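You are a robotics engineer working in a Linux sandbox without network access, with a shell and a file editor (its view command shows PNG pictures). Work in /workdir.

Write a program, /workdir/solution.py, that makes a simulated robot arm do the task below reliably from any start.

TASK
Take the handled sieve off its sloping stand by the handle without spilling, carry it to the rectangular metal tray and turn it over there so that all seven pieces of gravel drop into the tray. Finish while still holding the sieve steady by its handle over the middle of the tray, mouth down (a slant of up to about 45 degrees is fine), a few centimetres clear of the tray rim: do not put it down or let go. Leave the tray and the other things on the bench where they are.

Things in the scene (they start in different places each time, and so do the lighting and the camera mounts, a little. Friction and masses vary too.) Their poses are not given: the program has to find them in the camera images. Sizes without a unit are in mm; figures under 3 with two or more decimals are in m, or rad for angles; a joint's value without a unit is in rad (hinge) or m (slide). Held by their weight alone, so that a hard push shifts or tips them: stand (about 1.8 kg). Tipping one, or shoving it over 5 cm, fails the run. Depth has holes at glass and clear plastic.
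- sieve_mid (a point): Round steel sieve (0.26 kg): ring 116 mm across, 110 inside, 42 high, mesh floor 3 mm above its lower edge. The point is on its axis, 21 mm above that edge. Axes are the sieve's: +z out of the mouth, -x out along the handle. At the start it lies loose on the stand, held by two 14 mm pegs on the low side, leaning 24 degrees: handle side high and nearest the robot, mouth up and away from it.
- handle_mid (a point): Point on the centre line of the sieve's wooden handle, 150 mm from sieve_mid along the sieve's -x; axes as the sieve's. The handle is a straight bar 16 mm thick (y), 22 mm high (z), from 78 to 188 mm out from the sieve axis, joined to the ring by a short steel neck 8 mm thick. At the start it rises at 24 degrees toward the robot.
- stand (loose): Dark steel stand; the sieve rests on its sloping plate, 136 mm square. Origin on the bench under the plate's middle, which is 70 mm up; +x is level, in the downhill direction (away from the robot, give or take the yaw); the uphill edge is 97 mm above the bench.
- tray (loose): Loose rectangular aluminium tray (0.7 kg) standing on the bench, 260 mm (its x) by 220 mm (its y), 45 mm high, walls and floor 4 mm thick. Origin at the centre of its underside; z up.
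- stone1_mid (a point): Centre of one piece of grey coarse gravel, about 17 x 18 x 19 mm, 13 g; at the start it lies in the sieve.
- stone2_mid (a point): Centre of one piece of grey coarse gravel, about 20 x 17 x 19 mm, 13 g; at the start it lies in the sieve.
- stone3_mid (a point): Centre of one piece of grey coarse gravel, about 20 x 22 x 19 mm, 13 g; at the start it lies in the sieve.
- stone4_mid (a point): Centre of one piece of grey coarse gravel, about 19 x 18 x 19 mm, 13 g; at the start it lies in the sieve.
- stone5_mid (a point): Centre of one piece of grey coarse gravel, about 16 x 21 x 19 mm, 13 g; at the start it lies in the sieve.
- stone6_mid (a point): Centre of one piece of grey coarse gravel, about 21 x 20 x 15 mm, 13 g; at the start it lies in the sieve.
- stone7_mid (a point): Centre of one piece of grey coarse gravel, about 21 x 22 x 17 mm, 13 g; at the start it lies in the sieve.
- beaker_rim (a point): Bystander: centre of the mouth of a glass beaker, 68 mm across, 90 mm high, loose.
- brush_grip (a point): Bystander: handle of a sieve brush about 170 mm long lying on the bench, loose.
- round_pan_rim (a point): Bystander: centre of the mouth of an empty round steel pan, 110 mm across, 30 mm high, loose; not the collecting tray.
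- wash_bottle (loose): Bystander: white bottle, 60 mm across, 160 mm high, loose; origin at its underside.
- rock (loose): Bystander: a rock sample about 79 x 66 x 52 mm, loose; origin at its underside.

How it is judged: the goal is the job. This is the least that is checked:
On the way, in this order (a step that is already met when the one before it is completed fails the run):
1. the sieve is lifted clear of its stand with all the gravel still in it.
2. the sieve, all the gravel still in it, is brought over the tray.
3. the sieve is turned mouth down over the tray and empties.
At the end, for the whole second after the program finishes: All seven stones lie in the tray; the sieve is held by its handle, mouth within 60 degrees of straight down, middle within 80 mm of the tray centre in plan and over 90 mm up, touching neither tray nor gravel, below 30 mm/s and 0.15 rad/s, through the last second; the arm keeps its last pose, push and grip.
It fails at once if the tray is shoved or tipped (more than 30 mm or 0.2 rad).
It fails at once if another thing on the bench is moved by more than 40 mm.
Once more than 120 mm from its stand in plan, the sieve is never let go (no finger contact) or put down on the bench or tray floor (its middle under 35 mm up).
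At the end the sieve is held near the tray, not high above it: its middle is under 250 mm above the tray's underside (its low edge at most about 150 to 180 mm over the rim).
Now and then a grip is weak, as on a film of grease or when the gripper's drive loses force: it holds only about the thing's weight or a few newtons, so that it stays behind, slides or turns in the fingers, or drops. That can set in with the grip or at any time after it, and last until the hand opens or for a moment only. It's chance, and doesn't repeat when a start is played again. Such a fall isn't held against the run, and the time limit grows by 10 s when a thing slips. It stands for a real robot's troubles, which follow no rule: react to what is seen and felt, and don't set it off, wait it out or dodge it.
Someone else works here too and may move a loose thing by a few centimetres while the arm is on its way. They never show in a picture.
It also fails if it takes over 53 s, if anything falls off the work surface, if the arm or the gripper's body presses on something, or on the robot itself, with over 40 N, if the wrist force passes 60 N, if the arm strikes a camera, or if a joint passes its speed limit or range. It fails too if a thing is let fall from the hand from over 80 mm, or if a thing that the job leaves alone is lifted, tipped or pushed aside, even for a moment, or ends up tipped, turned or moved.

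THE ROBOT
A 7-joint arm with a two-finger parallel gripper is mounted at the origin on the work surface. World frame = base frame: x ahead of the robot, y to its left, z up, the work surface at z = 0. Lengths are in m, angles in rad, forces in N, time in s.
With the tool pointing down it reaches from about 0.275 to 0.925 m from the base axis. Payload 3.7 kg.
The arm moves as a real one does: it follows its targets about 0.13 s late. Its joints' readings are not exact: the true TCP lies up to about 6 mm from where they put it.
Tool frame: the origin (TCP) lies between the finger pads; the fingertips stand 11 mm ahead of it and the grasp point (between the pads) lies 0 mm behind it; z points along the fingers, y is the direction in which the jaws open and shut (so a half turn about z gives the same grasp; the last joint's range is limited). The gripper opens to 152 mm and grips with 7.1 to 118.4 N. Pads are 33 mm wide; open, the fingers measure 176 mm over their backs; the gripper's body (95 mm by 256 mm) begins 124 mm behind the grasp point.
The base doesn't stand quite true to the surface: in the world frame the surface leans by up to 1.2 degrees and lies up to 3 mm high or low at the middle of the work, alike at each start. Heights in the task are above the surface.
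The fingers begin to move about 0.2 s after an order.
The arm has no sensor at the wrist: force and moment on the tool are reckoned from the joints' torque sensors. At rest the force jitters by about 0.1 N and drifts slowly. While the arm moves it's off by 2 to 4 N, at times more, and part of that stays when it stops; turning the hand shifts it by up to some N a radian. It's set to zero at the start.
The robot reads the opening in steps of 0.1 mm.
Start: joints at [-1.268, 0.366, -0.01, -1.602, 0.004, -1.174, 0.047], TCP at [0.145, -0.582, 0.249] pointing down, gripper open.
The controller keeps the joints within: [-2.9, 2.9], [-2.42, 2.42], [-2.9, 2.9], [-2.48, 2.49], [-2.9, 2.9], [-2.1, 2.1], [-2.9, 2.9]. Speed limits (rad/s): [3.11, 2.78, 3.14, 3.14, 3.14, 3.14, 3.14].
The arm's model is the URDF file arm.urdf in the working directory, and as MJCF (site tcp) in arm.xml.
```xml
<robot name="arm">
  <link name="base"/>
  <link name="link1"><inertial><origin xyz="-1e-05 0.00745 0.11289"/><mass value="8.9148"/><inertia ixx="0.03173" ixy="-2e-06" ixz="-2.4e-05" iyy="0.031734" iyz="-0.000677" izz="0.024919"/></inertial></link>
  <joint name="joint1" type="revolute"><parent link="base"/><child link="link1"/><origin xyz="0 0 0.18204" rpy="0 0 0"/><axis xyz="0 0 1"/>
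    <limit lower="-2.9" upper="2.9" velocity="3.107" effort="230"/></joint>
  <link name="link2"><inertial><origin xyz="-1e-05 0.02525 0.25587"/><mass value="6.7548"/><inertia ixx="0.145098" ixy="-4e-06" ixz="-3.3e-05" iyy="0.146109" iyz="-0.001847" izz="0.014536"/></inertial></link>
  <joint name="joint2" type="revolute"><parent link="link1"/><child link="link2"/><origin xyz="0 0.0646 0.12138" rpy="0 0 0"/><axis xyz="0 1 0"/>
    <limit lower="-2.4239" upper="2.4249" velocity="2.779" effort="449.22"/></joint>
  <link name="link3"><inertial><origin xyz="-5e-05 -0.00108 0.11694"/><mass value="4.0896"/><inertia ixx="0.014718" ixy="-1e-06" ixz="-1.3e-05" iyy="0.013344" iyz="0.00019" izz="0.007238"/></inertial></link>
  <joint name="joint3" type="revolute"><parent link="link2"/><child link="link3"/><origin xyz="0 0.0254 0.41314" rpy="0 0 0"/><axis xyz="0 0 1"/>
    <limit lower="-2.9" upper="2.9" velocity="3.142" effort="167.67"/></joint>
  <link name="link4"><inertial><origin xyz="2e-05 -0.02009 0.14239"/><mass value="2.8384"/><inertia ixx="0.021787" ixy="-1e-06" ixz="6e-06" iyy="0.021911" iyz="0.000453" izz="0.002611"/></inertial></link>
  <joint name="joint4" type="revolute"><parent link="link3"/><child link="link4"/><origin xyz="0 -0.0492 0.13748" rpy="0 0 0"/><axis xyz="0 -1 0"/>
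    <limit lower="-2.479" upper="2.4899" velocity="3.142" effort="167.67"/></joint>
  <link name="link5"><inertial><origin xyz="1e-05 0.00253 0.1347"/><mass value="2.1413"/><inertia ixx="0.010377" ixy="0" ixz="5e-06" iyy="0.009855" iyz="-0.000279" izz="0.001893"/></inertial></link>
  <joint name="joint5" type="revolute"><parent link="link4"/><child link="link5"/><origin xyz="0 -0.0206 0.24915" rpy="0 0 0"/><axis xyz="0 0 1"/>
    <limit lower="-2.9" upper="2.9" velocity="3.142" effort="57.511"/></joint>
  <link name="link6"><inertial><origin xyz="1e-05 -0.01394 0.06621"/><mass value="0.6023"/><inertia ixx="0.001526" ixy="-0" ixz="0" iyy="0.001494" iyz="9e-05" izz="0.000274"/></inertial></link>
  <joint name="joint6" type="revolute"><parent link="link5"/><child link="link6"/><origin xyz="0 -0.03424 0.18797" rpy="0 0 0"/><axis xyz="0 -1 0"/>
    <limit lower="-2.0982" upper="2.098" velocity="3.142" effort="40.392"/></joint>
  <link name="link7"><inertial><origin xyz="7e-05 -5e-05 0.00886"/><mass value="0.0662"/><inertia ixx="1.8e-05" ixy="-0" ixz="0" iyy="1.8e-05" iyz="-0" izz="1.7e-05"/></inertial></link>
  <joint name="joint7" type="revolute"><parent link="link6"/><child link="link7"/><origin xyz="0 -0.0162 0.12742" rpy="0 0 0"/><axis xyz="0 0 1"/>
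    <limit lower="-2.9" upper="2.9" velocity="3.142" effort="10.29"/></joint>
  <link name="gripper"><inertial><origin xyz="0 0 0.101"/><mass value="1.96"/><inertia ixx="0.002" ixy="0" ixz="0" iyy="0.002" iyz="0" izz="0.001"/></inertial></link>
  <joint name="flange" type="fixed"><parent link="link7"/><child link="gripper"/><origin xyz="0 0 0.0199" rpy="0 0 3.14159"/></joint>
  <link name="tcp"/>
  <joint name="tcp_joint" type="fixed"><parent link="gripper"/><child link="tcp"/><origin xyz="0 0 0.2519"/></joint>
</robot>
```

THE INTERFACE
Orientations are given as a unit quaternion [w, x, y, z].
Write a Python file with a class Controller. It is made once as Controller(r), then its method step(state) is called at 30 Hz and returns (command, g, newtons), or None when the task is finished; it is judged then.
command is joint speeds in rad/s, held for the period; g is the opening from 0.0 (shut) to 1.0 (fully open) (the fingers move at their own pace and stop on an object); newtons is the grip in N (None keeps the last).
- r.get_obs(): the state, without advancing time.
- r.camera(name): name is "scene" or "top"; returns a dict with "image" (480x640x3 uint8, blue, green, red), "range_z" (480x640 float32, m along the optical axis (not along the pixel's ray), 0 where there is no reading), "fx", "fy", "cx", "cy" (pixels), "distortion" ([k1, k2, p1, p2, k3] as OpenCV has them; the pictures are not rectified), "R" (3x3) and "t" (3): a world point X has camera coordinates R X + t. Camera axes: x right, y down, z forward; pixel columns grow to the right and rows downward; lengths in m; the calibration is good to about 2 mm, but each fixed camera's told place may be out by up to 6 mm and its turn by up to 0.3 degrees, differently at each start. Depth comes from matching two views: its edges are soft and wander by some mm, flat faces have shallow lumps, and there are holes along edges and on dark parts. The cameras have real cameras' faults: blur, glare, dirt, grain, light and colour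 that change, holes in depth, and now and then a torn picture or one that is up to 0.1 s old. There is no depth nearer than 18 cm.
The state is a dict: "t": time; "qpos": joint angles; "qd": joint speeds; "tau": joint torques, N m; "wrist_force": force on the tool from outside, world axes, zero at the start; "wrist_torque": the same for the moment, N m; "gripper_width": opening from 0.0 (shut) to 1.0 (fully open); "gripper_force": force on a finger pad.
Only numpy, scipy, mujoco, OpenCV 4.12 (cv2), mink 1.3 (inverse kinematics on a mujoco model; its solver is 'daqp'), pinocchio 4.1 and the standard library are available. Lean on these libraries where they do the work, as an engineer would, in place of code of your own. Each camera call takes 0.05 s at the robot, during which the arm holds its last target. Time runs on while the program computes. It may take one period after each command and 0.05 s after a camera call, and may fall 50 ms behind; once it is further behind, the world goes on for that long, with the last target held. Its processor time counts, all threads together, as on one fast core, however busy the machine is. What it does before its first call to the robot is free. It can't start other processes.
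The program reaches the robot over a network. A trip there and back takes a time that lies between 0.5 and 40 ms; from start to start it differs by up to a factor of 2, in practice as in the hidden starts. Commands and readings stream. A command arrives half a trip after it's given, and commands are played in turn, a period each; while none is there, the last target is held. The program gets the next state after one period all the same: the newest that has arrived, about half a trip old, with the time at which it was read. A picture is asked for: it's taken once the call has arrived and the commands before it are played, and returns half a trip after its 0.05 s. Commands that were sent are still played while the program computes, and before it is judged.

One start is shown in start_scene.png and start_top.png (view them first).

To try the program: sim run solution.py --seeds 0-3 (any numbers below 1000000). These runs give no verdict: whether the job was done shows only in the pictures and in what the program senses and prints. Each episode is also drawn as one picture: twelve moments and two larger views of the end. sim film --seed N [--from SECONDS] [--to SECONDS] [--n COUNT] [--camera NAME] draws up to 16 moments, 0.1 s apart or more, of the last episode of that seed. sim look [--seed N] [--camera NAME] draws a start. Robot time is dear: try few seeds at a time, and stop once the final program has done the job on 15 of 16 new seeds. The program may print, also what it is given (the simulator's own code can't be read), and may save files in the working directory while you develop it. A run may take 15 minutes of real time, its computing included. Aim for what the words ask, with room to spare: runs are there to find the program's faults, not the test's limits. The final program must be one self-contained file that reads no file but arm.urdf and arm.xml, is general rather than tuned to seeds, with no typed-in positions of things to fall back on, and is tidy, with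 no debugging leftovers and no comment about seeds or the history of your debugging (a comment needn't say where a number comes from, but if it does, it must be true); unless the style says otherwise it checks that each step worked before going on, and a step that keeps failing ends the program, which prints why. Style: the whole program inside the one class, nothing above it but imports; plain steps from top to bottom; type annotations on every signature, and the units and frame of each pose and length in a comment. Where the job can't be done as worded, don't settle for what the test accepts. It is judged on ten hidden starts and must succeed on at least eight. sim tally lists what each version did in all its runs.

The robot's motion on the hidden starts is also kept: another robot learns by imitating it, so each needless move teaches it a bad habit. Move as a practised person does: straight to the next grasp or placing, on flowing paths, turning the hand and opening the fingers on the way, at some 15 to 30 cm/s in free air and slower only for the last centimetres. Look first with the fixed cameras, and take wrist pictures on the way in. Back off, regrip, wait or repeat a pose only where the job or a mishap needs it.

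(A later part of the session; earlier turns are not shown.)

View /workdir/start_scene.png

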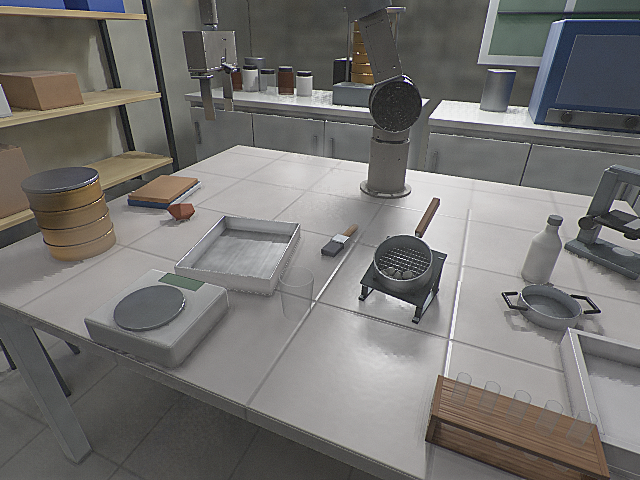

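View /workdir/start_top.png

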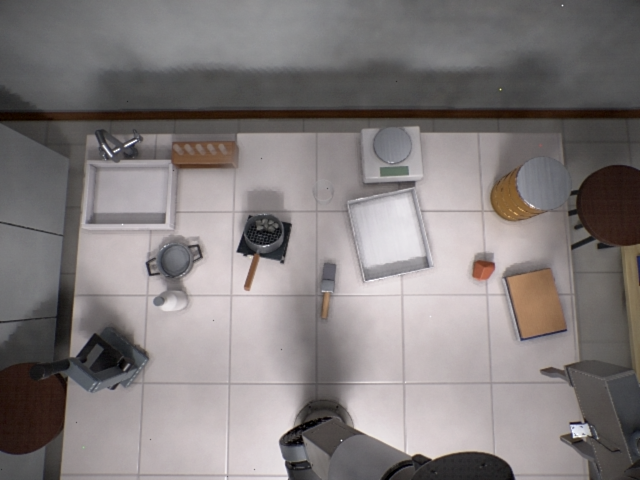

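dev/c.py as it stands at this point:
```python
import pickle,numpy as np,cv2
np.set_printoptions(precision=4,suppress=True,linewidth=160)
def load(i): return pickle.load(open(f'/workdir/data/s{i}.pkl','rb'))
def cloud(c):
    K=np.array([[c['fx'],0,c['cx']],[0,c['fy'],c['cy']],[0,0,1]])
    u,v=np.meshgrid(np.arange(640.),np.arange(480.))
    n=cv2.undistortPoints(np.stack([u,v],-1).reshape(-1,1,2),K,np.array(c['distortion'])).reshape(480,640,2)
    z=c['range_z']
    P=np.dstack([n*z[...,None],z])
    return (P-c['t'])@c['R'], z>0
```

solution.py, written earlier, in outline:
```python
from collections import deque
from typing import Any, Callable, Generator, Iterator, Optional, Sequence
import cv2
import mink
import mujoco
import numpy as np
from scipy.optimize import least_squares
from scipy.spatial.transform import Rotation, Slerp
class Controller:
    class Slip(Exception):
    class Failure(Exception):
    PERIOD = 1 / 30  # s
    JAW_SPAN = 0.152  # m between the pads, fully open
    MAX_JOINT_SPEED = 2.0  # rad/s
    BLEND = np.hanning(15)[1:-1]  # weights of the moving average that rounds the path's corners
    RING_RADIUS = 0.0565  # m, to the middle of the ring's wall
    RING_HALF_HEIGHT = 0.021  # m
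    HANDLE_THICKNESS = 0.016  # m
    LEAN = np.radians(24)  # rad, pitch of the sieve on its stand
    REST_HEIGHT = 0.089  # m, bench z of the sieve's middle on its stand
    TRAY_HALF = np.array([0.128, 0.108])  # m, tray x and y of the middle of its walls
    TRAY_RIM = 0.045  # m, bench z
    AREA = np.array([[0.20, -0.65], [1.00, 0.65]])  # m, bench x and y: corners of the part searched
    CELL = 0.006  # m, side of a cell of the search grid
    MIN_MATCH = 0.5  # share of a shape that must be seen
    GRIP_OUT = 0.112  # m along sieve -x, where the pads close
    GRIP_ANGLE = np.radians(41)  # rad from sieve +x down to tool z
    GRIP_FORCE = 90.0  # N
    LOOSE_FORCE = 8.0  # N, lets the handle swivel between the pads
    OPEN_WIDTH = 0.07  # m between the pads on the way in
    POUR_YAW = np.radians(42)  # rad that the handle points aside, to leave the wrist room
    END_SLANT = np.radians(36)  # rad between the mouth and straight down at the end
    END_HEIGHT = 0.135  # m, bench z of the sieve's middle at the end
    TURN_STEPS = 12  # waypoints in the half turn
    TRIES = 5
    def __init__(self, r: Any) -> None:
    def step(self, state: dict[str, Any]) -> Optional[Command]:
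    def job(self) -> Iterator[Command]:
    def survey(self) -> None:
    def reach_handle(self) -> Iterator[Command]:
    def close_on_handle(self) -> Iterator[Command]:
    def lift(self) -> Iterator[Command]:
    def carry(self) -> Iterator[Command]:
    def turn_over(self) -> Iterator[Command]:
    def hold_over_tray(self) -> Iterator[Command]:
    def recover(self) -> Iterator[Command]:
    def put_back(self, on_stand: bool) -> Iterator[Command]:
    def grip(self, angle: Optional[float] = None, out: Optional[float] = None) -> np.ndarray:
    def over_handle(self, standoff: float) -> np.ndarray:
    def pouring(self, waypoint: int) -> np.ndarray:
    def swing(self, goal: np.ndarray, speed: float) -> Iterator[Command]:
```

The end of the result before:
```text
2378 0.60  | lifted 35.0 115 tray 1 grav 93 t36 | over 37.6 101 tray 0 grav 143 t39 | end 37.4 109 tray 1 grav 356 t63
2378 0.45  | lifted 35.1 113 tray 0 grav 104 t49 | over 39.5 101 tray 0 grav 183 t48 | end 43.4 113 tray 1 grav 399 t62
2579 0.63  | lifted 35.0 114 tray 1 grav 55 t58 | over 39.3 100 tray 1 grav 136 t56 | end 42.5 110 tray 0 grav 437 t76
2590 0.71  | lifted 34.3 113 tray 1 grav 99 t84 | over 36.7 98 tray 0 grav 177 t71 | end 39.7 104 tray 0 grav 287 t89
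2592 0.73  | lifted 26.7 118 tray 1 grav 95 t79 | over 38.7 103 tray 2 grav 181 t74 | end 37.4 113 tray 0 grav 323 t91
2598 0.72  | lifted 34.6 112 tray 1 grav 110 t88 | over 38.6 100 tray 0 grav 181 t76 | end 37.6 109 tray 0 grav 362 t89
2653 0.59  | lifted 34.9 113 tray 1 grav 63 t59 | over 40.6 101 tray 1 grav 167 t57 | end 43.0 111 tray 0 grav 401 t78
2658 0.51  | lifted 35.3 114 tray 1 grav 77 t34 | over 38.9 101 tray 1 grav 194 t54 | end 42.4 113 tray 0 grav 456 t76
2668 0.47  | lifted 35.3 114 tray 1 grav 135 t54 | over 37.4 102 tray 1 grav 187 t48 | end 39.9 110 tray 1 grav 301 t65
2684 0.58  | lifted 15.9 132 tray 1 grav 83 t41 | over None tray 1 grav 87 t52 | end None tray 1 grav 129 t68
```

```bash
cd /workdir; cat > dev/gr.py <<'E'
import sys,time,glob; sys.path[:0]=['dev','.']
from c import *
from solution import Controller
rows=[]
for fn in sorted(glob.glob('data/run_2[356]*.pkl')):
    d=pickle.load(open(fn,'rb'));row=[]
    for n in ('top','scene'):
        c=[s for m,i,t,s in d['shots'] if m==n and t=='end'][0]
        P,ok=cloud(c); a=ok&(P[...,0]>.2)&(P[...,0]<1)&(abs(P[...,1])<.65)&(abs(P[...,2])<.04)
        pl=Controller.fit_bench(P[a][::7]);h=P[...,2]-P[...,:2]@pl[:2]-pl[2]
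        q=d['rows'][-1]['qpos'];y=-.23 if q[0]>0 else .23
        v=c['R']@[.6,y,0]+c['t'];u,w=int(v[0]/v[2]*c['fx']+c['cx']),int(v[1]/v[2]*c['fy']+c['cy']);k=55 if n=='top' else 80
        sl=np.s_[w-k:w+k,u-k:u+k]
        hh=cv2.applyColorMap(np.clip((h+.005)/.035*255,0,255).astype(np.uint8),cv2.COLORMAP_TURBO);hh[~ok]=0
        row+=[cv2.resize(x[sl],(250,250),interpolation=cv2.INTER_CUBIC) for x in (c['image'],hh)]
    rows.append(np.hstack(row))
cv2.imwrite('pics/gr.png',np.vstack([np.hstack(rows[i:i+2]) for i in range(0,10,2)]))
E
python3 dev/gr.py
```

View /workdir/pics/gr.png

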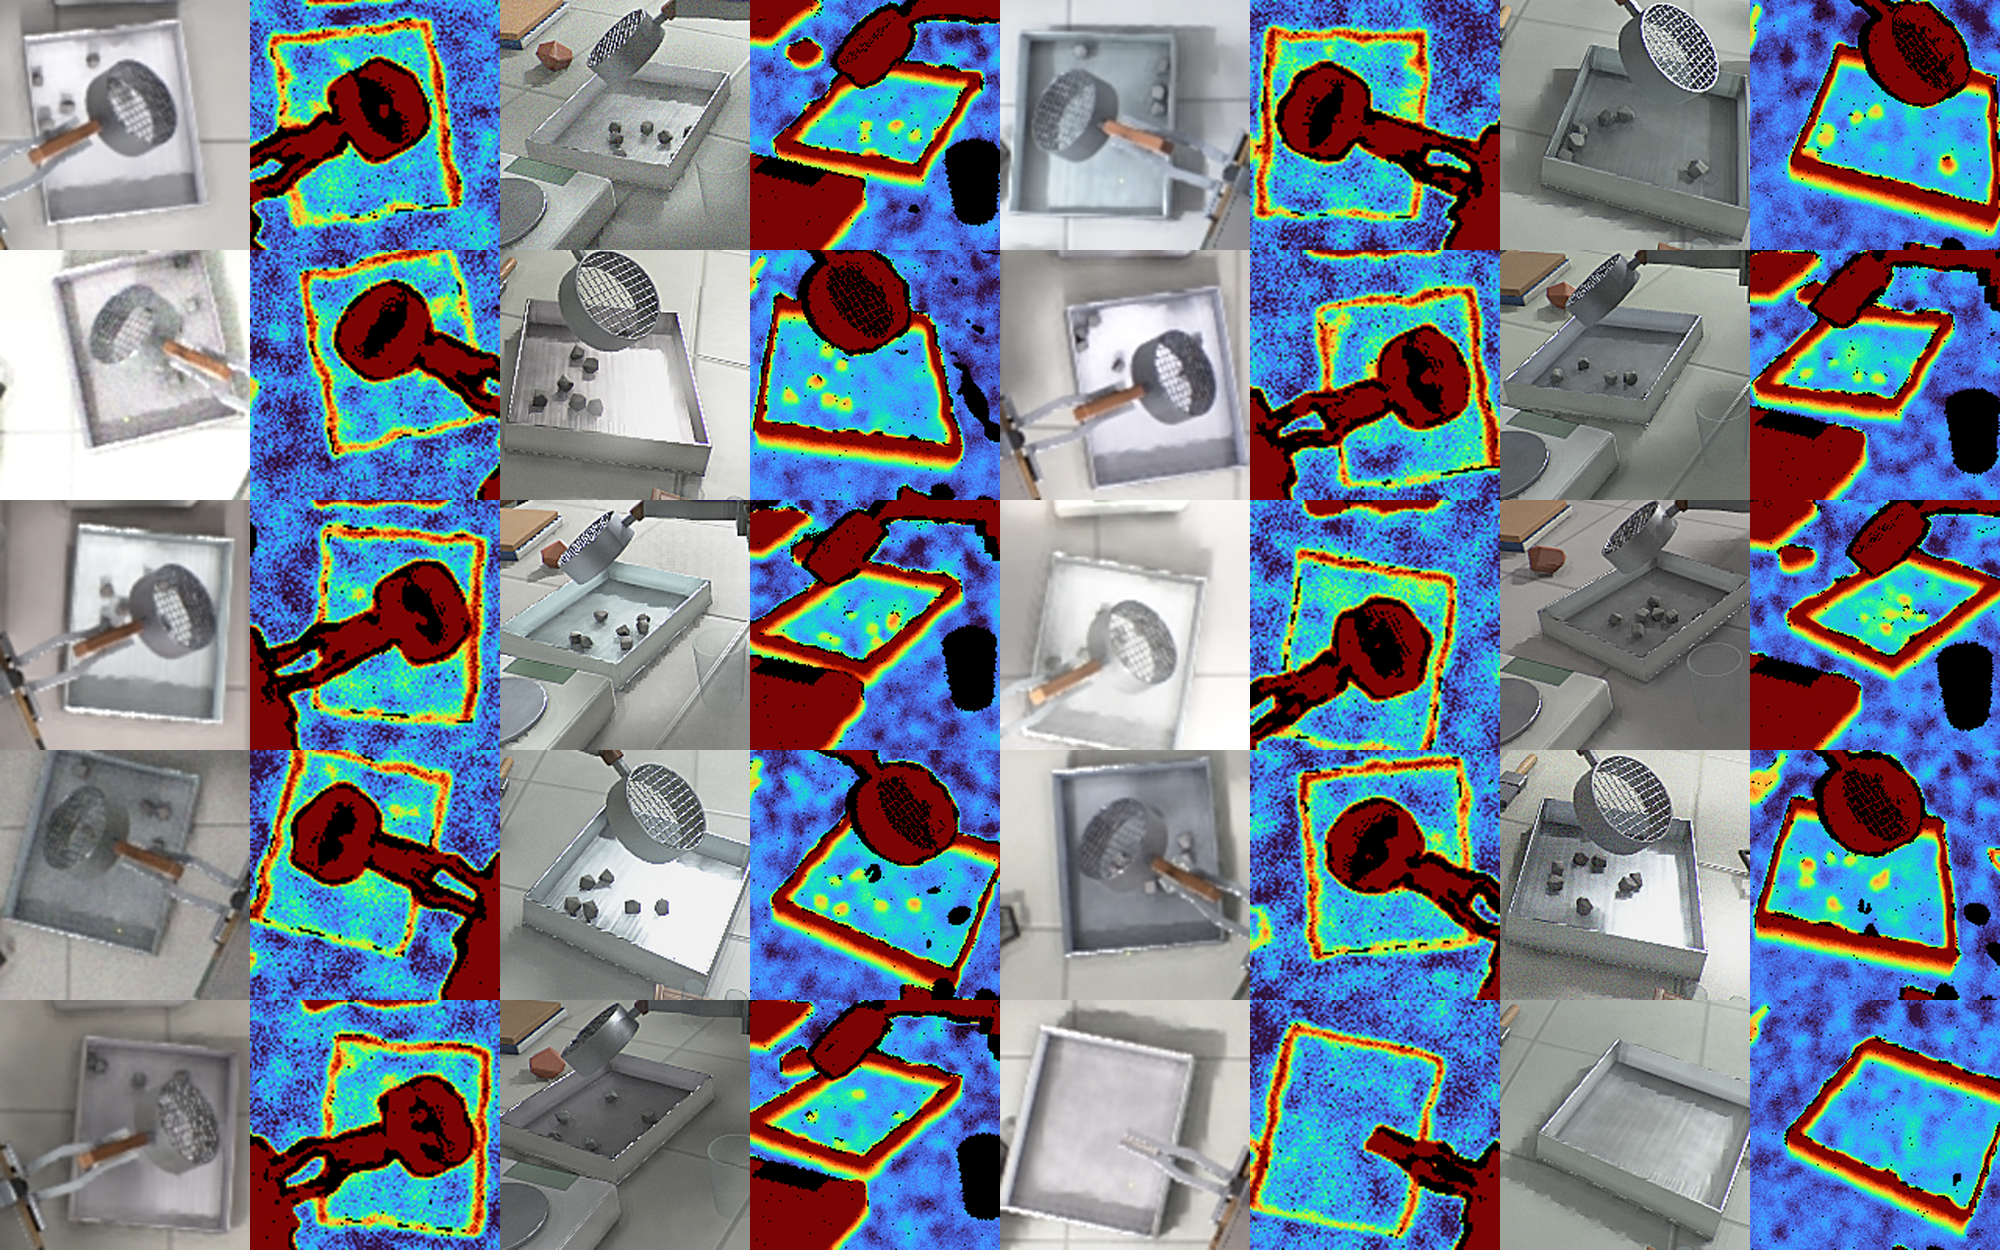

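```bash
cd /workdir; cat > dev/z.py <<'E'
import sys; sys.path[:0]=['dev','.']
from c import *
rows=[]
for fn in sys.argv[1:]:
    d=pickle.load(open(fn,'rb'));row=[]
    for n in ('top','scene'):
        c=[s for m,i,t,s in d['shots'] if m==n][-1]
        q=d['rows'][-1]['qpos'];y=-.23 if q[0]>0 else .23
        v=c['R']@[.6,y,0.03]+c['t'];u,w=int(v[0]/v[2]*c['fx']+c['cx']),int(v[1]/v[2]*c['fy']+c['cy']);k=60 if n=='top' else 85
        row.append(cv2.resize(c['image'][w-k:w+k,u-k:u+k],(500,500),interpolation=cv2.INTER_CUBIC))
    cv2.putText(row[0],fn[-14:-4],(5,20),0,.7,(0,0,255),2)
    rows.append(np.hstack(row))
if len(rows)%2: rows.append(rows[0]*0)
cv2.imwrite('pics/z.png',np.vstack([np.hstack(rows[i:i+2]) for i in range(0,len(rows),2)]))
E
python3 dev/z.py data/run_2579* data/run_2590* data/run_2668* data/run_2658*; sim film --seed 9 --from 8.2 --to 11.6 --n 12
```

View /workdir/pics/z.png

View /workdir/pics/film_18_9.png

```text
picture: /workdir/pics/part_1_9.png
```

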